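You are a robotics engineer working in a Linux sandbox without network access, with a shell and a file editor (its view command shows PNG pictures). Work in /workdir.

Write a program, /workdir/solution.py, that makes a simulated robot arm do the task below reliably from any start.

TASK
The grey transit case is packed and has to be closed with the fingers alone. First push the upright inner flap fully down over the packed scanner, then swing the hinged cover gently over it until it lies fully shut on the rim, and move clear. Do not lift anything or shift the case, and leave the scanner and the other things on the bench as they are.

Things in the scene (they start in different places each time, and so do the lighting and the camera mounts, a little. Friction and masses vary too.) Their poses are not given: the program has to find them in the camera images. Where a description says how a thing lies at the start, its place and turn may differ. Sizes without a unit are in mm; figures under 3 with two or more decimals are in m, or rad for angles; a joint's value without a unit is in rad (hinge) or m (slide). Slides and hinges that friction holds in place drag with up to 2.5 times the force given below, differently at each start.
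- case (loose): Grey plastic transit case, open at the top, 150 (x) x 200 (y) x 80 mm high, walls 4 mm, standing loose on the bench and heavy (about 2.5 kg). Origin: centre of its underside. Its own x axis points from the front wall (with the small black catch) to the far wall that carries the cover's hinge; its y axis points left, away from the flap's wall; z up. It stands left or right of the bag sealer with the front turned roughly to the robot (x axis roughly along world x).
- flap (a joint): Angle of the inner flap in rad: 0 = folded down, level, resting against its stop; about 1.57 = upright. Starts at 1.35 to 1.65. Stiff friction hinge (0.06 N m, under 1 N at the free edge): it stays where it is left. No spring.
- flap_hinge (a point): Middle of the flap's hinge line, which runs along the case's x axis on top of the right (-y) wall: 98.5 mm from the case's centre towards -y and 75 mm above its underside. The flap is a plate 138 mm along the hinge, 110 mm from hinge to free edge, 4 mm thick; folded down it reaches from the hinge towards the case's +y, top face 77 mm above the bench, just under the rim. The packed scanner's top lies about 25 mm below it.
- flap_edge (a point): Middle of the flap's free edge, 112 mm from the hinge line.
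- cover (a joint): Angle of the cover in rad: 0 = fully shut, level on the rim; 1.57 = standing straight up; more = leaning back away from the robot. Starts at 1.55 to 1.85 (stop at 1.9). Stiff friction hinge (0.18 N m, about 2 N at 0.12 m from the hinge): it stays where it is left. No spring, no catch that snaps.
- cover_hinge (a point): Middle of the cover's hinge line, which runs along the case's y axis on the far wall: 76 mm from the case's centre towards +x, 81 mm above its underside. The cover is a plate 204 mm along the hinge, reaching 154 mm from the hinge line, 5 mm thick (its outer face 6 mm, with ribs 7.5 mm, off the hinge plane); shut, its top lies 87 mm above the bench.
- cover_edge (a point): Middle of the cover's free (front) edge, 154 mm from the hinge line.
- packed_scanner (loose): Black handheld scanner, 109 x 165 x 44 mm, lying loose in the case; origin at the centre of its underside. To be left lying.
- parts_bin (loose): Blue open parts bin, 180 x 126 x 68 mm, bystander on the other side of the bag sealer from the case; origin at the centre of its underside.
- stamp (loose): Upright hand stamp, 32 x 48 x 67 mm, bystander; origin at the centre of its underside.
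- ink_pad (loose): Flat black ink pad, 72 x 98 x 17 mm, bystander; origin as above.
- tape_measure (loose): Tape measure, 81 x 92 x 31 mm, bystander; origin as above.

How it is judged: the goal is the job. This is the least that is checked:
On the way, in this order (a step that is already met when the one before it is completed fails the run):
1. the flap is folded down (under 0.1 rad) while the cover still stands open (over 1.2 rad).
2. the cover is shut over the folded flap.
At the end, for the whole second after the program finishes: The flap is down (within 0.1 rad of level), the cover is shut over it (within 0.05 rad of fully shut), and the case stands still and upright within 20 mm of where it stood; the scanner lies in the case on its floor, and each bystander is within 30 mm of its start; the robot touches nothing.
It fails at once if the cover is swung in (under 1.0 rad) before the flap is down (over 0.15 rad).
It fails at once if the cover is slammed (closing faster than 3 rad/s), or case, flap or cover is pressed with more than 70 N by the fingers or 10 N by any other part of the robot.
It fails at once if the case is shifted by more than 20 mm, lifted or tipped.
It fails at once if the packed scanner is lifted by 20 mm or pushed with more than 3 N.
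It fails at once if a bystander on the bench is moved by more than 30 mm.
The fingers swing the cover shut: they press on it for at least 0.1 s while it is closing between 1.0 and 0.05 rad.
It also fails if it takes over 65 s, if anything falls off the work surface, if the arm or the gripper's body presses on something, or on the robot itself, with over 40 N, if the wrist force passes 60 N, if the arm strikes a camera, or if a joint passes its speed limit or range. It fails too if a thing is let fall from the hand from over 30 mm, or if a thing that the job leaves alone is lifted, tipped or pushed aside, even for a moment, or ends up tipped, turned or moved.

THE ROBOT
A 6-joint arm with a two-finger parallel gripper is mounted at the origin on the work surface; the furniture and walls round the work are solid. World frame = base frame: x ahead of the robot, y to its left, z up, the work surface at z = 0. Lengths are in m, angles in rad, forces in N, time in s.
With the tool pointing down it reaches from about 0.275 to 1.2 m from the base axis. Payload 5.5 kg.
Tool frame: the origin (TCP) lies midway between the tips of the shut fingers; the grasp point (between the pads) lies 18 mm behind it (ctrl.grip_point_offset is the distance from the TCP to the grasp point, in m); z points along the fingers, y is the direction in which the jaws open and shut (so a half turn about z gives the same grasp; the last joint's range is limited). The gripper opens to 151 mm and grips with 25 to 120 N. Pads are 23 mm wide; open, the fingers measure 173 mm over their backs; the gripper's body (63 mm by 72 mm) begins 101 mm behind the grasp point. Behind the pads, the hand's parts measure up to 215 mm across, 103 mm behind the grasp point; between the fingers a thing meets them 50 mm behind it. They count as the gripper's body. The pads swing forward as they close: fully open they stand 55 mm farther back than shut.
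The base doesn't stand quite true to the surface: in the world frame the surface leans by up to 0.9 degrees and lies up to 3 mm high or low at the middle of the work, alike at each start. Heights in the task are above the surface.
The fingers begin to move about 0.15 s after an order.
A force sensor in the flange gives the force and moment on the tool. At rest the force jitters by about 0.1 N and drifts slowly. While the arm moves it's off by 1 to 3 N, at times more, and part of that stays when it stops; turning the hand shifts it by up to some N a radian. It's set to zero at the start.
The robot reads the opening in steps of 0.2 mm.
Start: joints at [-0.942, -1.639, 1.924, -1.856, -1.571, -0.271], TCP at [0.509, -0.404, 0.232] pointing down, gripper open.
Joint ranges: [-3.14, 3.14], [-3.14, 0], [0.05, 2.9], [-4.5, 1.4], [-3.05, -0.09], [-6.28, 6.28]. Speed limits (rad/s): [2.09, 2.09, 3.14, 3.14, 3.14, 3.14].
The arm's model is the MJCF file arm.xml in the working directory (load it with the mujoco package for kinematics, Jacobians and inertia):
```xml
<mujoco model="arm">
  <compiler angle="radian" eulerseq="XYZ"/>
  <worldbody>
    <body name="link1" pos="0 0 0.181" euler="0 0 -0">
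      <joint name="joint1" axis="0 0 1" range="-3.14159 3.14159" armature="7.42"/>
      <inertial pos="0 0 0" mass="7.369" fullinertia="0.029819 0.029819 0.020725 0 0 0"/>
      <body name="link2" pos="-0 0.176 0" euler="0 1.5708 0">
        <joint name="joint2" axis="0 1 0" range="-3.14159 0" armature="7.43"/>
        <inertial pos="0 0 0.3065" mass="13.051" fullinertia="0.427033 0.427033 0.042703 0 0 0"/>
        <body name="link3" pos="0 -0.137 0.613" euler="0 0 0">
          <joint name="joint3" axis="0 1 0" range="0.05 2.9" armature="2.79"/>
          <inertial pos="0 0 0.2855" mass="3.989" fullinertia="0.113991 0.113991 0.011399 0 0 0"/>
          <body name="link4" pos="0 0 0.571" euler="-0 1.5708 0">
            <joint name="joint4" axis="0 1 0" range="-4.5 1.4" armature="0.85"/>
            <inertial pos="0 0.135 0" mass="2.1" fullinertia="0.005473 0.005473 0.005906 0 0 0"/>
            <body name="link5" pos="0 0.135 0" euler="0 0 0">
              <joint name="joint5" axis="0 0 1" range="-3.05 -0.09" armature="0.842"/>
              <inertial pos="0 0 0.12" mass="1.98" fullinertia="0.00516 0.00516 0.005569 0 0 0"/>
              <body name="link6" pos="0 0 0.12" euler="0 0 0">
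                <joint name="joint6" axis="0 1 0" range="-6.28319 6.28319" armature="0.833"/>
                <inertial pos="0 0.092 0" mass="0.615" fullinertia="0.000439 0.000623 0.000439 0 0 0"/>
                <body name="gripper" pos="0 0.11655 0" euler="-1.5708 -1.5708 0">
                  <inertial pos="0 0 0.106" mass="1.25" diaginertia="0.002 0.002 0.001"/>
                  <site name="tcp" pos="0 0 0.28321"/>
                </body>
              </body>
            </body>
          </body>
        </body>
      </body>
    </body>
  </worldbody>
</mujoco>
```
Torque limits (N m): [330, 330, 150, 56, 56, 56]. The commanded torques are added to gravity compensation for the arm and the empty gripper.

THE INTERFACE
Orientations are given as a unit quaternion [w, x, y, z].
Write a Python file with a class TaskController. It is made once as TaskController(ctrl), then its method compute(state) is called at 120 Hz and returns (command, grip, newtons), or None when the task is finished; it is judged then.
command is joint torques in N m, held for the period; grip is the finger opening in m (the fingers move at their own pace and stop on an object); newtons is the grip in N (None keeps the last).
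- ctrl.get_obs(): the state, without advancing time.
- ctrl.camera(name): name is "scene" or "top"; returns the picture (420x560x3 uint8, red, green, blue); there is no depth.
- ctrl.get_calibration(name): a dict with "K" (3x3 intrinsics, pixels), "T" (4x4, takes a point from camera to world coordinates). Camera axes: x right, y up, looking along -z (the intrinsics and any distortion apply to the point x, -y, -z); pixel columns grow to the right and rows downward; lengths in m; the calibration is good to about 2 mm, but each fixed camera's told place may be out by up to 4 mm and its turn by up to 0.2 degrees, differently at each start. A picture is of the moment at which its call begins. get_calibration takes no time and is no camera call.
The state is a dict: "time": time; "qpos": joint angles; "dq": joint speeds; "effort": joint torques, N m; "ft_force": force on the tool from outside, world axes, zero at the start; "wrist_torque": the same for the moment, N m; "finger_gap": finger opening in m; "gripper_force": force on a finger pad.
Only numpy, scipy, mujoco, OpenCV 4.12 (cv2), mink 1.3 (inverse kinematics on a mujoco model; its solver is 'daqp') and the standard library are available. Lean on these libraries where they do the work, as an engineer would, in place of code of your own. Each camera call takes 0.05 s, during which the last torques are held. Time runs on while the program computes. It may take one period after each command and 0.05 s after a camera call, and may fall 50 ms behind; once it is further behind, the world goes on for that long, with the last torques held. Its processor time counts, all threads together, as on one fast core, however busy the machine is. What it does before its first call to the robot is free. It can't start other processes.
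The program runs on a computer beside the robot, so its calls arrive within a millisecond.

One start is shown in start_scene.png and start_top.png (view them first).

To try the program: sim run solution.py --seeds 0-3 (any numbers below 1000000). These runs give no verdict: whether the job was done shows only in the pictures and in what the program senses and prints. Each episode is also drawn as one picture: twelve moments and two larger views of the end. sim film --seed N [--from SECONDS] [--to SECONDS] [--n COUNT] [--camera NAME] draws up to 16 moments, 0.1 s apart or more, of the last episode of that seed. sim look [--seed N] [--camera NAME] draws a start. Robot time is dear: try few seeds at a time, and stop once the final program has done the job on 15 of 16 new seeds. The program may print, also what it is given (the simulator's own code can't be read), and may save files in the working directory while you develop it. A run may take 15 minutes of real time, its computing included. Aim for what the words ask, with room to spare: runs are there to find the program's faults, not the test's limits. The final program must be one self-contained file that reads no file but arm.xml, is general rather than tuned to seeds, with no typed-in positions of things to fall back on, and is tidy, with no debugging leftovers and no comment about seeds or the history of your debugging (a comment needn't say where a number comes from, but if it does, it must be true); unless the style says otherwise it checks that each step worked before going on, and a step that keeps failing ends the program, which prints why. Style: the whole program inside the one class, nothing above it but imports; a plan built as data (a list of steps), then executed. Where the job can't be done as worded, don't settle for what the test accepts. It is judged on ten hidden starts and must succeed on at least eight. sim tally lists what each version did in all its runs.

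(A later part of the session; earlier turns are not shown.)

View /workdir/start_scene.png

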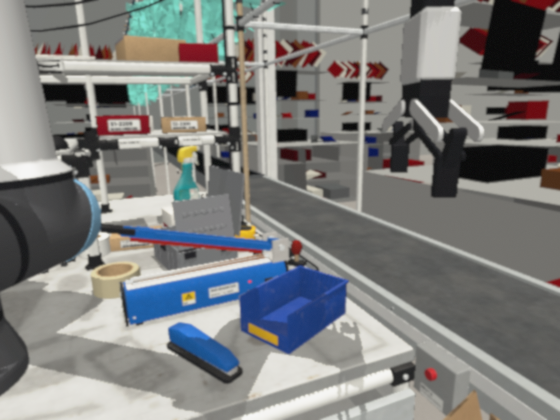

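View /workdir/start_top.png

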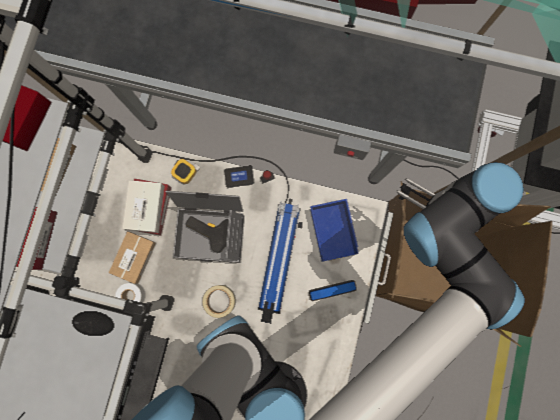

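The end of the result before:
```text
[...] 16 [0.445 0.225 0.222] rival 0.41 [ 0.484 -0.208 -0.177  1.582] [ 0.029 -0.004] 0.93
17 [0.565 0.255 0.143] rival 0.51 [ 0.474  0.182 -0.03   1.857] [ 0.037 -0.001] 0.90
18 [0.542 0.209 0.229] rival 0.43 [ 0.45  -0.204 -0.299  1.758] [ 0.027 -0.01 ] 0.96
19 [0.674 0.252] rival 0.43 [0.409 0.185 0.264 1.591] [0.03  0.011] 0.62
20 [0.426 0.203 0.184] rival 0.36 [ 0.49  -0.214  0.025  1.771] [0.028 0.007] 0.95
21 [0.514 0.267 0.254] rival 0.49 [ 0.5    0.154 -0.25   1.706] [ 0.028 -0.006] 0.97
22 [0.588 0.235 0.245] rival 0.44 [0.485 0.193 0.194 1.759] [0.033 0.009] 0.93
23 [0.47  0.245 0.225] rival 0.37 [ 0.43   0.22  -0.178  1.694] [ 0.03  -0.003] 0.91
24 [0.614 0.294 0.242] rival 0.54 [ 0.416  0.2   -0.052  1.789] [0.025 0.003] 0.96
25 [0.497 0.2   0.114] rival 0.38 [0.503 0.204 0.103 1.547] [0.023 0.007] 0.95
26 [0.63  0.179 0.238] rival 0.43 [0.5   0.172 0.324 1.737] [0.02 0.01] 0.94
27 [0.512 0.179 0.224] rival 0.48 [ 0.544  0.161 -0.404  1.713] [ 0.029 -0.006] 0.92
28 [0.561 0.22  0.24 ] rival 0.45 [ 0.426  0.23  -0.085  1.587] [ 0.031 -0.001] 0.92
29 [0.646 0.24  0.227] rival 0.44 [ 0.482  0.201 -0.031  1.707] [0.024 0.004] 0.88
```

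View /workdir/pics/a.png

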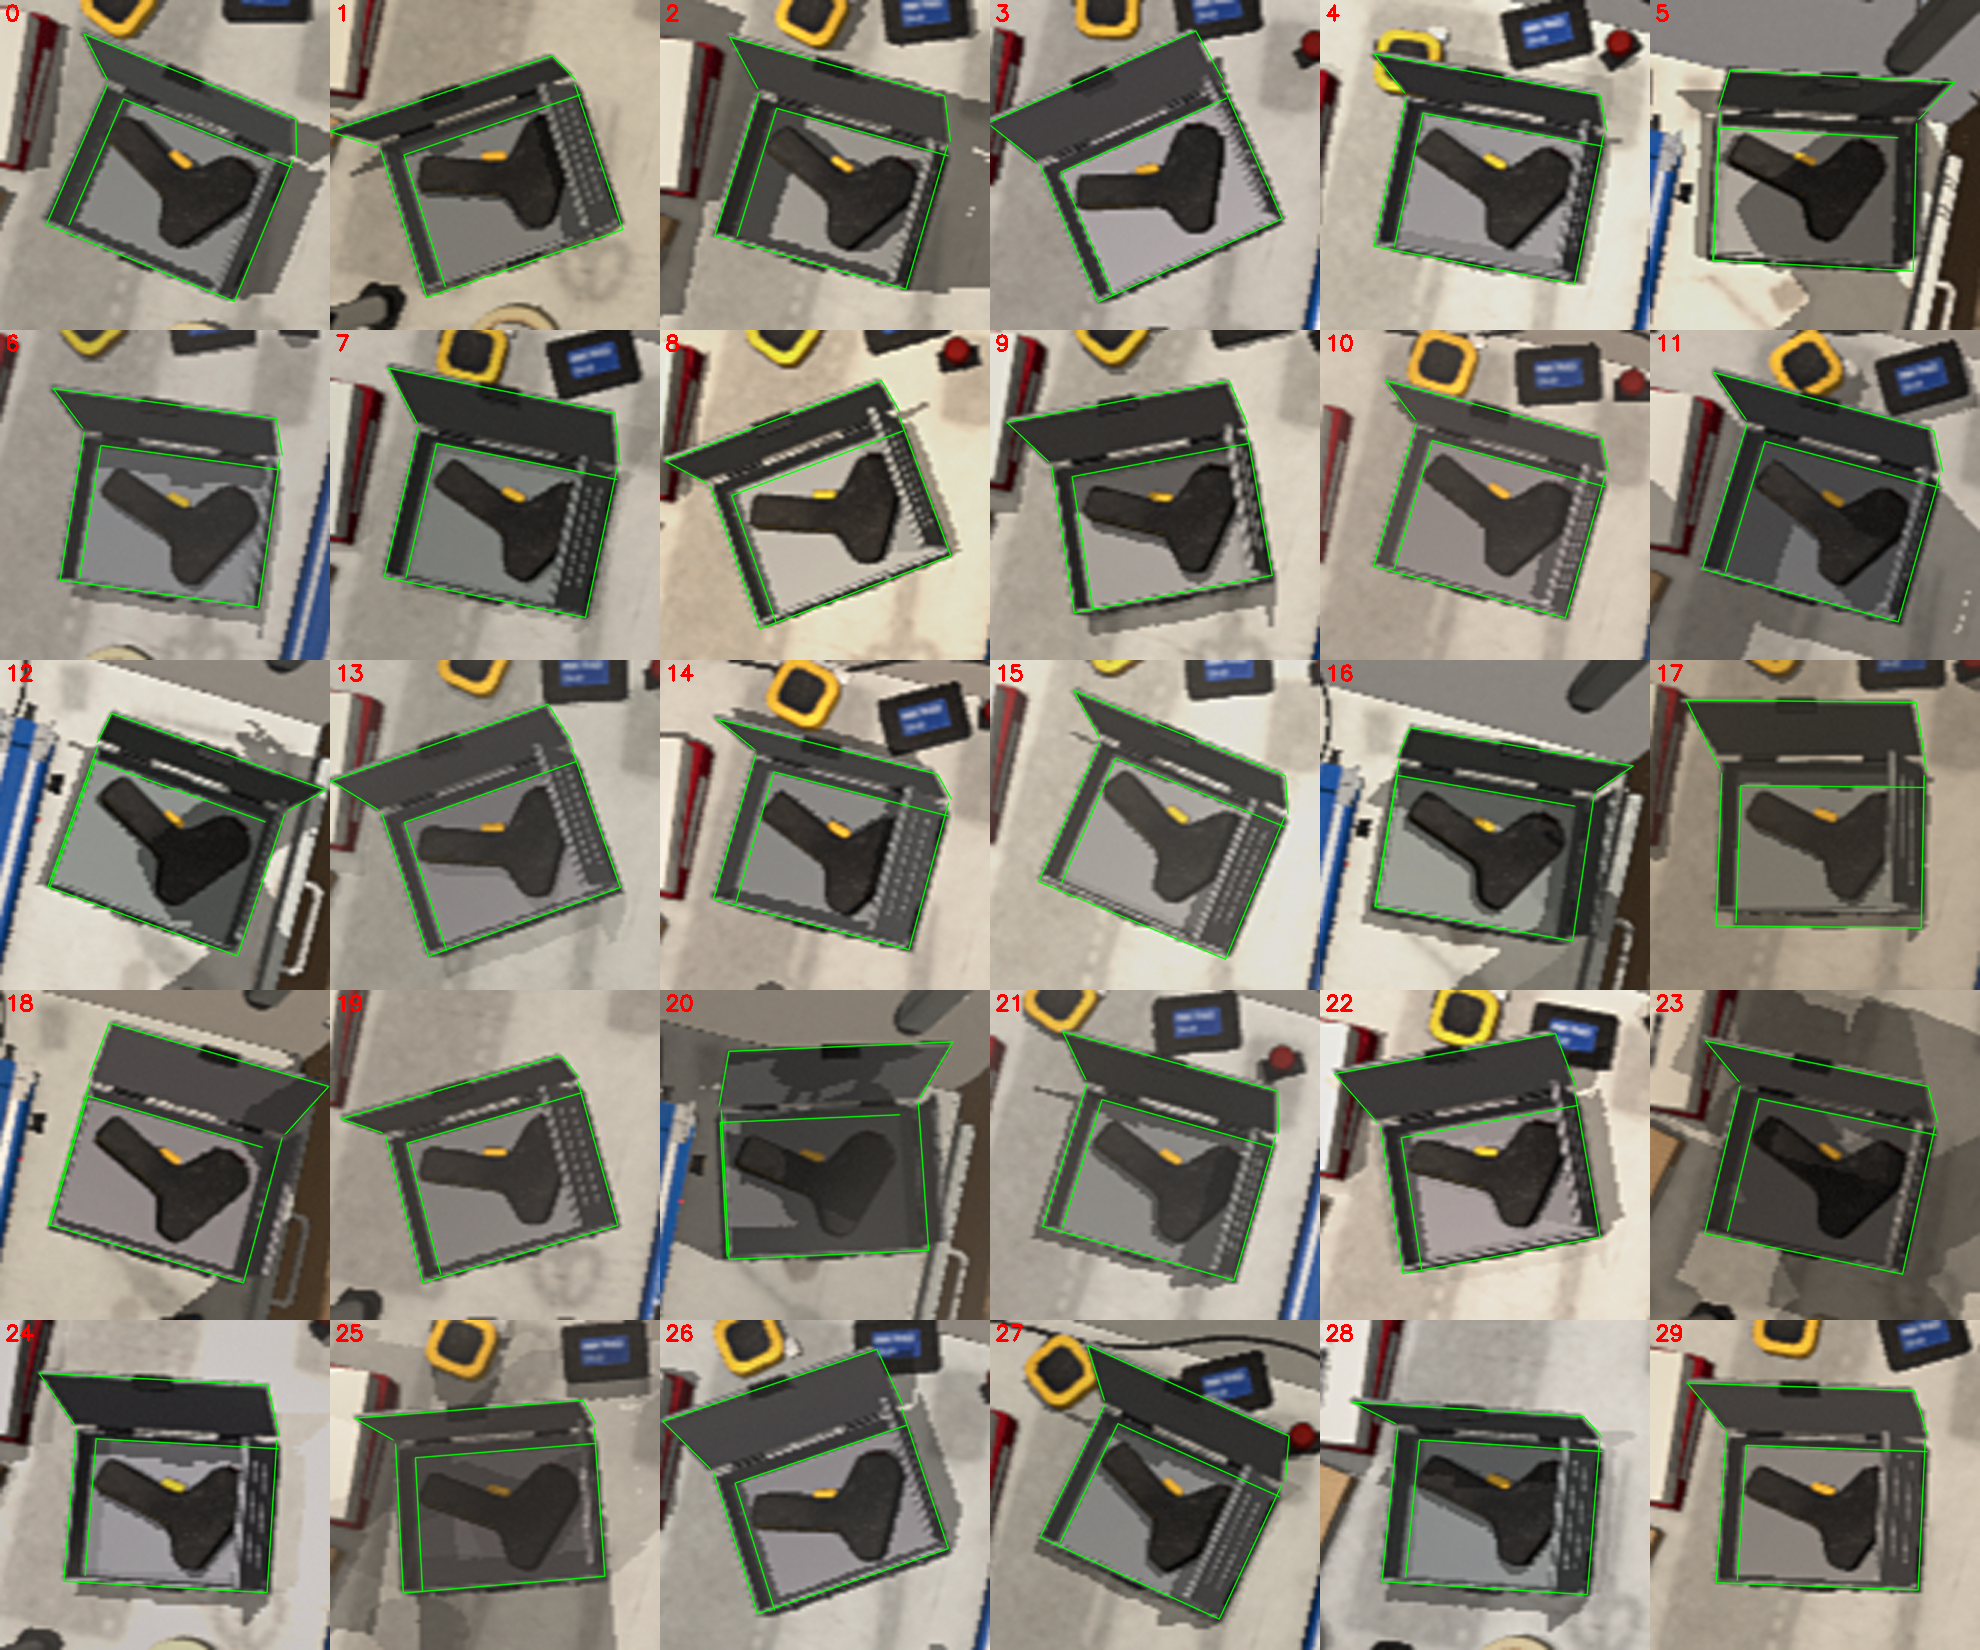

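```bash
cd /workdir; cat > head.txt <<'E'
import cv2
import mink
import mujoco
import numpy as np
from scipy.spatial.transform import Rotation


class TaskController:
    """Closes the transit case with the tips of the shut fingers, pointing down.

    A wire model fitted to the top picture gives the case's pose. The fingertips go down behind
    each plate (flap, then cover), follow the arc round its hinge and feel for its stop; the
    height of the stop tells whether the plate lies level.

    The plan is a list of steps, each a list of actions. An action is a generator that yields
    once per control period and raises RuntimeError if it did not work.
    """

    PERIOD = 1 / 120
    UP = np.array([0.0, 0.0, 1.0])

    # The case, in its own frame.
    CASE_HALF = np.array([0.075, 0.100])
    RIM, WALL, SCANNER_TOP = 0.080, 0.004, 0.048
    # reach: hinge to free edge when shut; face: outer face off the hinge plane; widest: largest
    # opening angle; radius and aside: where the fingertips push, from the middle of the hinge.
    FLAP = dict(name="flap", hinge=np.array([0.0, -0.0985, 0.075]), reach=np.array([0.0, 1.0, 0.0]),
                length=0.112, face=0.002, widest=1.65, radius=0.090, aside=np.array([-0.010, 0.0, 0.0]))
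    COVER = dict(name="cover", hinge=np.array([0.076, 0.0, 0.081]), reach=np.array([-1.0, 0.0, 0.0]),
                 length=0.154, face=0.006, widest=1.90, radius=0.127, aside=np.zeros(3), half_width=0.102)

    TIP_HALF = 0.0115      # half the width of the shut fingertips
    CLEARANCE = 0.020      # from a plate at its widest to the fingers coming down behind it
    TRAVEL_HEIGHT = 0.285  # above the upright cover
    HOVER = 0.012          # height over a plate's stop at which the slow press begins
    TRAVEL_SPEED, LOWER_SPEED, SWING_SPEED, PRESS_SPEED = 0.20, 0.07, 0.045, 0.006
    BUMP_FORCE, STOP_FORCE = 12.0, 9.0
    MIN_SUPPORT = 0.35
    TRIES = 3
    LAST_RETRY_TIME = 42.0

    def __init__(self, ctrl):
        self.ctrl = ctrl
        cv2.setNumThreads(1)
        self.rng = np.random.default_rng(0)
        self.model = mujoco.MjModel.from_xml_path("arm.xml")
        self.data = mujoco.MjData(self.model)
        self.reference = mink.Configuration(self.model)
        self.ik_task = mink.FrameTask("tcp", "site", position_cost=1.0, orientation_cost=0.5)
        self.ik_limits = [mink.ConfigurationLimit(self.model)]
        self.reference_speed = np.zeros(6)
        self.error_sum = np.zeros(6)
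        self.state = None
        self.target = None        # commanded TCP [x, y, z, yaw]
        self.grip = None
        self.case = None          # [x, y, yaw, cover angle]
        self.free_force = np.zeros(3)
        self.stop_offsets = {}    # plate name: height of its stop over the nominal height
        self.run = None

    # ---------------------------------------------------------------- plan

    def build_plan(self, home):
        """Steps as (name, actions); an action is (method, arguments...)."""
        def closing(plate, datum, tolerance):
            path = self.swing_path(plate)
            above = np.r_[path[0, :2], self.TRAVEL_HEIGHT]
            return [(self.move_by_case, [above], self.TRAVEL_SPEED),
                    (self.move_by_case, path[:1], self.LOWER_SPEED),
                    (self.tare,),
                    (self.move_by_case, path, self.SWING_SPEED),
                    (self.press_to_stop, plate, datum, tolerance),
                    (self.rise,)]

        # The flap's tolerance allows for the uneven bench; the cover is measured against the flap.
        return [("find the case", [(self.find_case,)]),
                ("shut the fingers", [(self.rise,), (self.shut_fingers,)]),
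                ("fold the flap down", closing(self.FLAP, None, 0.008)),
                ("swing the cover shut", closing(self.COVER, "flap", 0.004)),
                ("move clear", [(self.move, [np.r_[home[:2], self.TRAVEL_HEIGHT, home[3]]], self.TRAVEL_SPEED)]),
                ("inspect the case", [(self.inspect,)])]

    def execute(self, plan):
        for name, actions in plan:
            for attempt in range(1, self.TRIES + 1):
                fault = yield from self.attempt(actions)
                if fault is None:
                    break
                print(f"{name}, try {attempt}: {fault}")
                stuck = yield from self.attempt([(self.rise,)])
                if stuck or attempt == self.TRIES or self.state["time"] > self.LAST_RETRY_TIME:
                    print(f"Stopped: could not {name}: {stuck or fault}")
                    return
        print("The case is closed.")

    @staticmethod
    def attempt(actions):
        """Runs the actions in turn; returns what went wrong, or None."""
        try:
            for method, *arguments in actions:
                yield from method(*arguments)
        except RuntimeError as fault:
            return str(fault)
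        return None

    def swing_path(self, plate):
        """TCP path in the case frame: level from behind the plate, then round its hinge.
        The fingertips' leading edge keeps its distance from the hinge, so it hardly slides."""
        radius, face, widest = plate["radius"], plate["face"], plate["widest"]
        angles = np.linspace(np.pi / 2, np.arcsin(self.HOVER / radius), 200)
        behind = plate["length"] * np.cos(widest) - face - self.CLEARANCE
        out = np.r_[behind, radius * np.cos(angles) - face * np.sin(angles)] - self.TIP_HALF
        up = np.r_[radius, radius * np.sin(angles) + face * np.cos(angles)]
        return plate["hinge"] + plate["aside"] + np.outer(out, plate["reach"]) + np.outer(up, self.UP)

    # ---------------------------------------------------------------- arm control

    def compute(self, state):
        self.state = state
        self.data.qpos[:], self.data.qvel[:] = state["qpos"], state["dq"]
        mujoco.mj_forward(self.model, self.data)
        if self.run is None:
            tcp = self.data.site("tcp")
            self.target = np.r_[tcp.xpos, np.arctan2(tcp.xmat[3], tcp.xmat[0])]
            self.grip = state["finger_gap"]
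            self.reference.update(self.data.qpos)
            self.run = self.execute(self.build_plan(self.target.copy()))
        try:
            next(self.run)
        except StopIteration:
            return None
        return self.servo(), self.grip, 40.0

    def servo(self):
        """Torques that follow the target: inverse kinematics, then inertia-weighted joint PID."""
        turn = Rotation.from_euler("xz", [np.pi, self.target[3]]).as_matrix()
        self.ik_task.set_target(mink.SE3.from_rotation_and_translation(mink.SO3.from_matrix(turn), self.target[:3]))
        speed = mink.solve_ik(self.reference, [self.ik_task], self.PERIOD, "daqp", damping=1e-6, limits=self.ik_limits)
        self.reference.integrate_inplace(speed, self.PERIOD)
        acceleration = np.clip((speed - self.reference_speed) / self.PERIOD, -5, 5)
        self.reference_speed = speed
        error = self.reference.q - self.data.qpos
        self.error_sum = np.clip(self.error_sum + error * self.PERIOD, -0.002, 0.002)
        acceleration += 700 * error + 45 * (speed - self.data.qvel) + 2500 * self.error_sum
        torque = np.zeros(6)
        mujoco.mj_mulM(self.model, self.data, torque, acceleration)
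        return torque

    def force(self):
        return np.asarray(self.state["ft_force"]) - self.free_force

    # ---------------------------------------------------------------- actions

    def wait(self, seconds):
        for _ in range(round(seconds / self.PERIOD)):
            yield

    def tare(self):
        yield from self.wait(0.15)
        if np.linalg.norm(self.force()) > self.STOP_FORCE:
            raise RuntimeError("the fingers rest on something")
        self.free_force = np.array(self.state["ft_force"])

    def shut_fingers(self):
        self.grip = 0.0
        for _ in self.wait(4.0):
            if self.state["finger_gap"] < 0.002:
                return
            yield
        raise RuntimeError("the fingers did not shut")

    def move(self, waypoints, speed):
        """Smooth move through world [x, y, z, yaw] waypoints at a mean speed; stops on a bump."""
        path = np.vstack([self.target, waypoints])
        distance = np.r_[0, np.cumsum(np.linalg.norm(np.diff(path, axis=0) * [1, 1, 1, 0.25], axis=1))]
        periods = round(max(distance[-1] / speed, 0.8) / self.PERIOD)
        limit = self.BUMP_FORCE + np.linalg.norm(self.force())
        for t in np.linspace(0, 1, periods):
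            done = distance[-1] * t ** 3 * (10 - 15 * t + 6 * t * t)
            self.target = np.array([np.interp(done, distance, column) for column in path.T])
            yield
            if np.linalg.norm(self.force()) > limit:
                raise RuntimeError(f"the hand met an unexpected {np.linalg.norm(self.force()):.0f} N")
        if np.linalg.norm(self.data.site("tcp").xpos - self.target[:3]) > 0.005:
            raise RuntimeError("the hand did not reach its goal")

    def move_by_case(self, points, speed):
        """Move through case-frame points with the hand square to the case, by the smaller turn."""
        yaw = self.case[2] + np.pi * round((self.target[3] - self.case[2]) / np.pi)
        yield from self.move(np.c_[self.to_world(self.case, np.asarray(points)), [yaw] * len(points)], speed)

    def rise(self):
        yield from self.move([np.r_[self.target[:2], self.TRAVEL_HEIGHT, self.target[3]]], self.TRAVEL_SPEED)

    def press_to_stop(self, plate, datum, tolerance):
        """Creep down until the plate will go no further, and check that it lies level there."""
        nominal = plate["hinge"][2] + plate["face"]
        expected = nominal + self.stop_offsets.get(datum, 0.0)
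        firm_periods = 0
        while firm_periods < 15:
            if self.force()[2] > self.STOP_FORCE:
                firm_periods += 1
            else:
                firm_periods = 0
                self.target[2] -= self.PRESS_SPEED * self.PERIOD
            if self.target[2] < expected - tolerance - 0.003:
                raise RuntimeError(f"the {plate['name']} is not under the fingers")
            yield
        height = self.data.site("tcp").xpos[2]
        if height > expected + tolerance:
            raise RuntimeError(f"the {plate['name']} stops {1000 * (height - expected):.0f} mm too high")
        self.stop_offsets[plate["name"]] = height - nominal
        print(f"The {plate['name']} is on its stop, {1000 * (height - expected):+.1f} mm from the expected height.")

    def find_case(self):
        yield from self.wait(0.1)
        view = self.take_view()
        fits = [(0.0, None)]
        for spot in self.triggers(view)[:3]:
            fits.append((yield from self.fit_open_case(view, spot)))
        support, self.case = max(fits, key=lambda fit: fit[0])
        if support < self.MIN_SUPPORT:
            raise RuntimeError(f"no open case in the top picture (best support {support:.2f})")
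        print("Case at x {:.3f}, y {:.3f}, yaw {:.2f}, cover {:.2f} (support {:.2f}).".format(*self.case, support))

    def inspect(self):
        """Check from above that the shut cover's outline lies where the case stood."""
        yield from self.wait(0.3)
        support, pose = yield from self.refine(self.take_view(), self.case, shut=True)
        shift = np.linalg.norm(pose[:2] - self.case[:2])
        if support < self.MIN_SUPPORT or shift > 0.020:
            raise RuntimeError(f"no shut cover is seen where the case stood (support {support:.2f})")
        print(f"Shut cover seen {1000 * shift:.0f} mm from where the case was found (support {support:.2f}).")

    # ---------------------------------------------------------------- vision

E
(cat head.txt; sed -n '/#BEGIN/,/#END/p' vis.py | grep -v '^#') > solution.py
cat > wrap.txt <<'E'

import pickle
_c=TaskController.compute
def _compute(s,st):
    r=_c(s,st)
    if not hasattr(s,'L'): s.L=[]
    s.L.append(np.r_[st['time'],s.target,s.data.site('tcp').xpos,st['ft_force'],st['wrist_torque'],st['finger_gap'],st['qpos'],r[0] if r else np.zeros(6)])
    if r is None:
        k='%.6f'%s.ctrl.get_calibration('top')['T'][0][3]; print('KEY',k)
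        pickle.dump(dict(L=np.array(s.L),case=s.case,**{n:(s.ctrl.camera(n), s.ctrl.get_calibration(n)) for n in ('top','scene')}),open('data/l_%s.pkl'%k,'wb'))
    return r
TaskController.compute=_compute
E
cat solution.py wrap.txt > dev.py; time sim run dev.py --seeds 0; python3 -c "import matplotlib"
```

```text
seed 0: ran (31.46 s)
  peaks (forces smoothed over 0.04 s; joint_speed as a share of its limit): {'wrist_N': 14.57, 'joint_speed': 0.35}
  printed:
    Case at x 0.468, y 0.196, yaw -0.38, cover 1.70 (support 0.57).
    The flap is on its stop, -0.8 mm from the expected height.
    The cover is on its stop, +0.2 mm from the expected height.
    Shut cover seen 0 mm from where the case was found (support 0.49).
    The case is closed.
    KEY 0.382691
seed 0 drawn, picture: /workdir/pics/film_31_0.png
1 run

real	0m37.325s
user	0m0.026s
sys	0m0.005s
Traceback (most recent call last):
  File "<string>", line 1, in <module>
    import matplotlib
ModuleNotFoundError: No module named 'matplotlib'
```

View /workdir/pics/film_31_0.png

```bash
cd /workdir; cat > pl.py <<'E'
import pickle,sys,cv2,numpy as np
R=[]
def plot(t,Y,sc,name):
    im=np.full((220,1600,3),255,np.uint8)
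    for g in (-1,-.5,0,.5,1): cv2.line(im,(0,int(110-100*g)),(1600,int(110-100*g)),(200,200,200))
    for s in range(0,36,2): cv2.putText(im,str(s),(s*45,218),0,.4,(0,0,0))
    for y,c in zip(Y.T,((0,0,255),(0,160,0),(255,0,0))): cv2.polylines(im,[np.int32(np.c_[t*45,110-100*y/sc])],False,c)
    cv2.putText(im,f'{name} +-{sc}',(5,25),0,.6,(0,0,0)); R.append(im)
for k in sys.argv[2:]:
    d=pickle.load(open(f'data/l_{k}.pkl','rb')); L=d['L']; t=L[:,0]; a=d['case'][2]; Rz=np.array([[np.cos(a),-np.sin(a),0],[np.sin(a),np.cos(a),0],[0,0,1]])
    plot(t,L[:,8:11]@Rz,16,'force '+k)
    if sys.argv[1]=='all':
        plot(t,(L[:,5:8]-np.r_[d['case'][:2],0])@Rz,.3,'pos'); plot(t,(L[:,5:8]-L[:,1:4])*1000,4,'err mm'); plot(t,L[:,21:24],40,'tau'); plot(t,L[:,24:27],10,'tau')
    print(np.diff(t).max())
cv2.imwrite('pics/p.png',np.vstack(R))
E
python3 pl.py all 0.382691
```

View /workdir/pics/p.png

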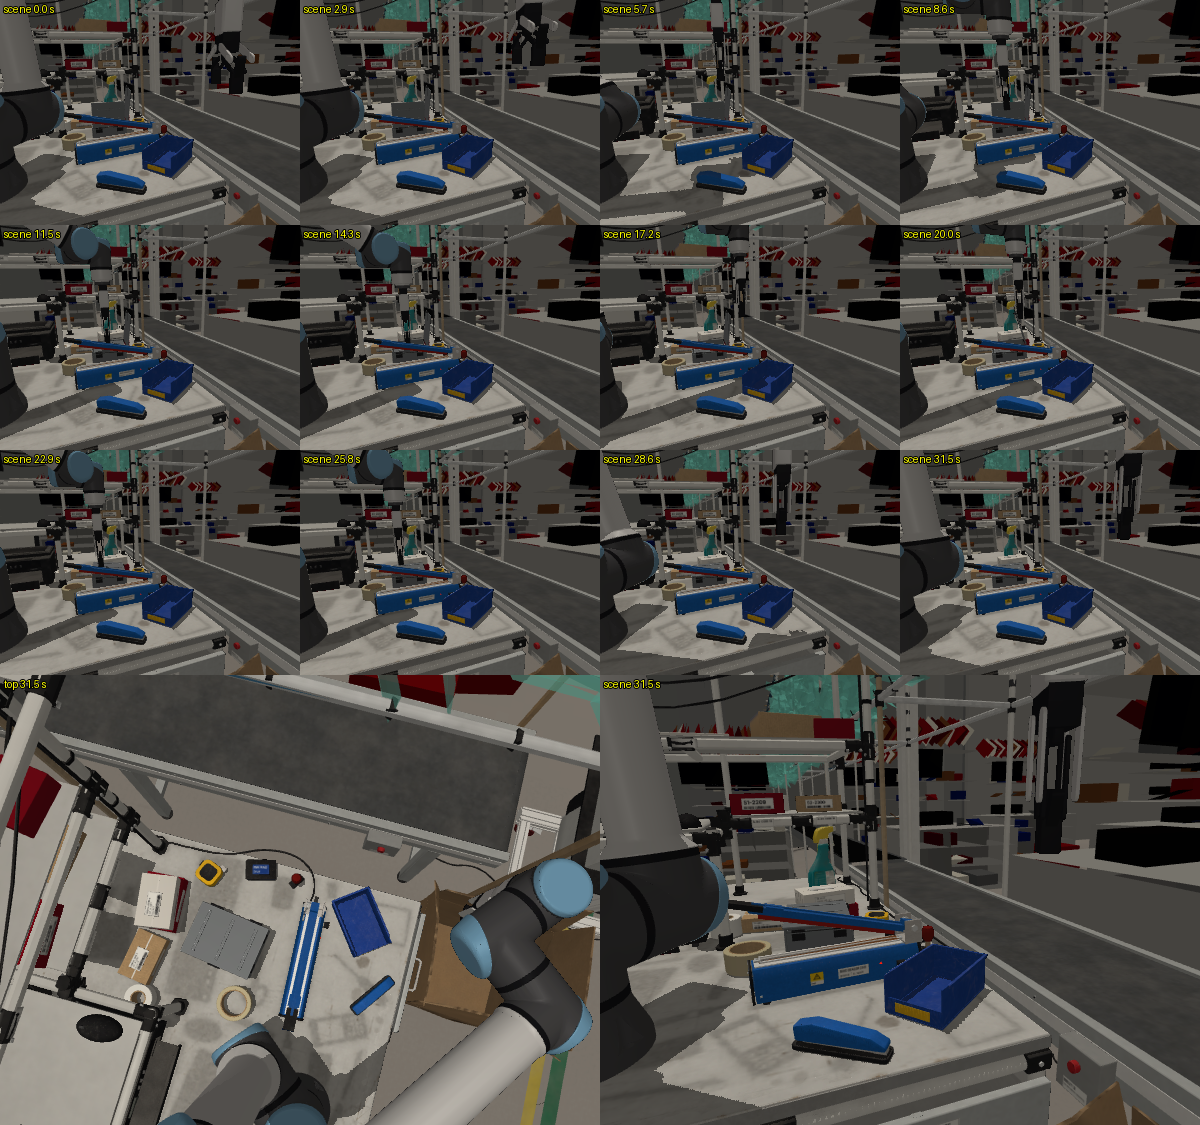

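```text
0.05829999999999999
```

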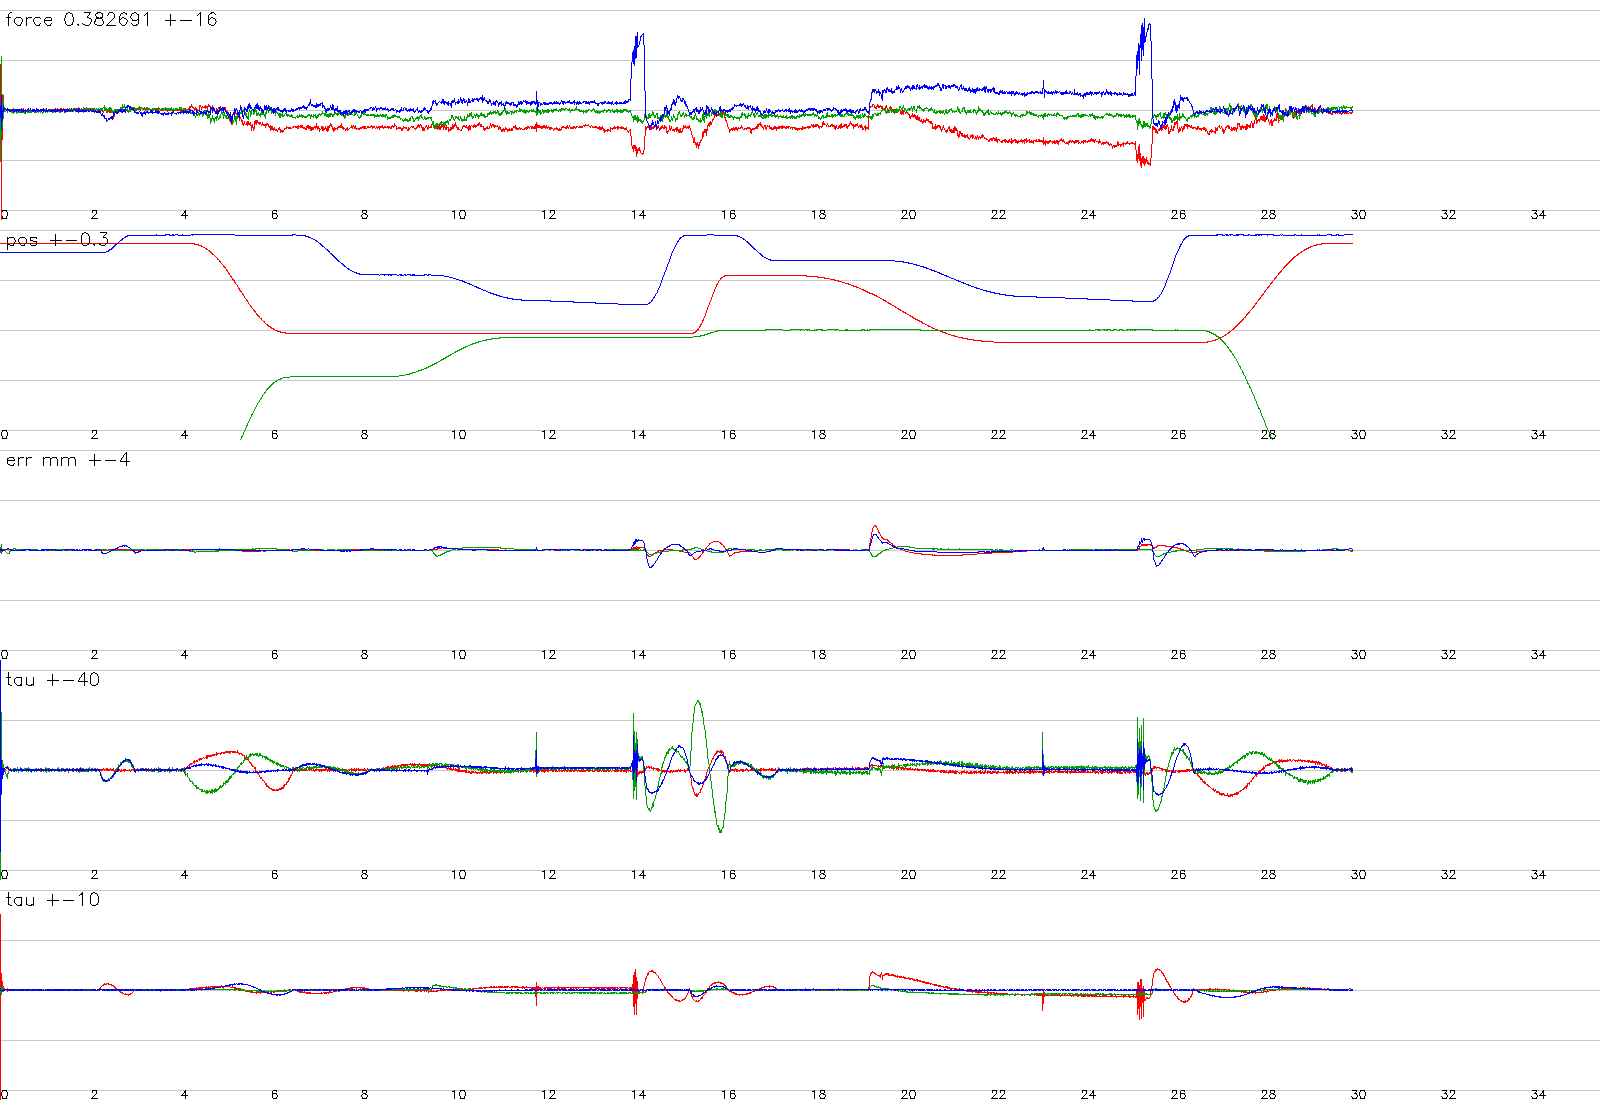

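```bash
cd /workdir; python3 - <<'E'
s=open('solution.py').read()
def rep(a,b):
    global s
    assert s.count(a)==1,a
    s=s.replace(a,b)
rep('''            self.reference.update(self.data.qpos)
''','''            self.reference.update(self.data.qpos)
            self.advance_reference()
''')
rep('''    def servo(self):
        """Torques that follow the target: inverse kinematics, then inertia-weighted joint PID."""
''','''    def advance_reference(self):
        """Bring the reference joints to the target; returns their speed over this period."""
''')
rep('''        acceleration = np.clip(''','''        return speed

    def servo(self):
        """Torques that follow the reference: inertia-weighted joint PID with feed-forward."""
        speed = self.advance_reference()
        acceleration = np.clip(''')
rep('''        firm_periods = 0
        while firm_periods < 15:
            if self.force()[2] > self.STOP_FORCE:
                firm_periods += 1
            else:
                firm_periods = 0
                self.target[2] -= self.PRESS_SPEED * self.PERIOD
''','''        firm_periods, speed = 0, 0.0
        while firm_periods < 20:
            load = self.force()[2] / self.STOP_FORCE
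            firm_periods = firm_periods + 1 if load > 0.8 else 0
            speed += 0.3 * (self.PRESS_SPEED * np.clip(1 - load, -1, 1) - speed)
            self.target[2] -= speed * self.PERIOD
''')
rep("0.045, 0.006","0.045, 0.008"); rep("12.0, 9.0","12.0, 10.0")
rep("/ speed, 0.8)","/ speed, 1.2)")
rep('''        """Check from above that the shut cover's outline lies where the case stood."""''','''        """Check from above that the scanner is hidden and the shut cover lies where the case stood."""''')
rep('''        support, pose = yield from self.refine(self.take_view(), self.case, shut=True)
''','''        view = self.take_view()
        if any(np.linalg.norm(spot - self.case[:2]) < self.CASE_HALF[0] for spot in self.triggers(view)):
            raise RuntimeError("the scanner can still be seen")
        support, pose = yield from self.refine(view, self.case, shut=True)
''')
open('solution.py','w').write(s)
E
cat solution.py wrap.txt > dev.py; for s in 1 6 17 20; do sim run dev.py --seeds $s; done | tee r.log; python3 pl.py f $(grep KEY r.log | awk '{print $2}')
```

View /workdir/pics/p.png

```text
seed 1: ran (32.59 s)
  peaks (forces smoothed over 0.04 s; joint_speed as a share of its limit): {'wrist_N': 12.11, 'joint_speed': 0.33}
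  printed:
    Case at x 0.391, y 0.210, yaw 0.31, cover 1.63 (support 0.57).
    The flap is on its stop, -0.4 mm from the expected height.
    The cover is on its stop, +0.3 mm from the expected height.
    Shut cover seen 2 mm from where the case was found (support 0.56).
    The case is closed.
    KEY 0.384922
seed 1 drawn, picture: /workdir/pics/film_32_1.png
1 run
seed 6: ran (31.56 s)
  peaks (forces smoothed over 0.04 s; joint_speed as a share of its limit): {'wrist_N': 11.24, 'joint_speed': 0.32}
  printed:
    Case at x 0.457, y 0.147, yaw -0.11, cover 1.67 (support 0.54).
    The flap is on its stop, -0.8 mm from the expected height.
    The cover is on its stop, +0.3 mm from the expected height.
    Shut cover seen 2 mm from where the case was found (support 0.41).
    The case is closed.
    KEY 0.369328
seed 6 drawn, picture: /workdir/pics/film_33_6.png
1 run
seed 17: ran (31.97 s)
  peaks (forces smoothed over 0.04 s; joint_speed as a share of its limit): {'wrist_N': 11.69, 'joint_speed': 0.33}
  printed:
    Case at x 0.473, y 0.182, yaw -0.03, cover 1.86 (support 0.57).
    The flap is on its stop, -0.9 mm from the expected height.
    The cover is on its stop, +0.3 mm from the expected height.
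    Shut cover seen 5 mm from where the case was found (support 0.44).
    The case is closed.
    KEY 0.382280
seed 17 drawn, picture: /workdir/pics/film_34_17.png
1 run
seed 20: ran (29.41 s)
  peaks (forces smoothed over 0.04 s; joint_speed as a share of its limit): {'wrist_N': 11.57, 'joint_speed': 0.34}
  printed:
    Case at x 0.491, y -0.214, yaw 0.02, cover 1.77 (support 0.43).
    The flap is on its stop, -1.2 mm from the expected height.
    The cover is on its stop, +0.2 mm from the expected height.
    Shut cover seen 6 mm from where the case was found (support 0.51).
    The case is closed.
    KEY 0.390610
seed 20 drawn, picture: /workdir/pics/film_35_20.png
1 run
0.0583999999999989
0.05829999999999999
0.0583999999999989
0.05830000000000268
```

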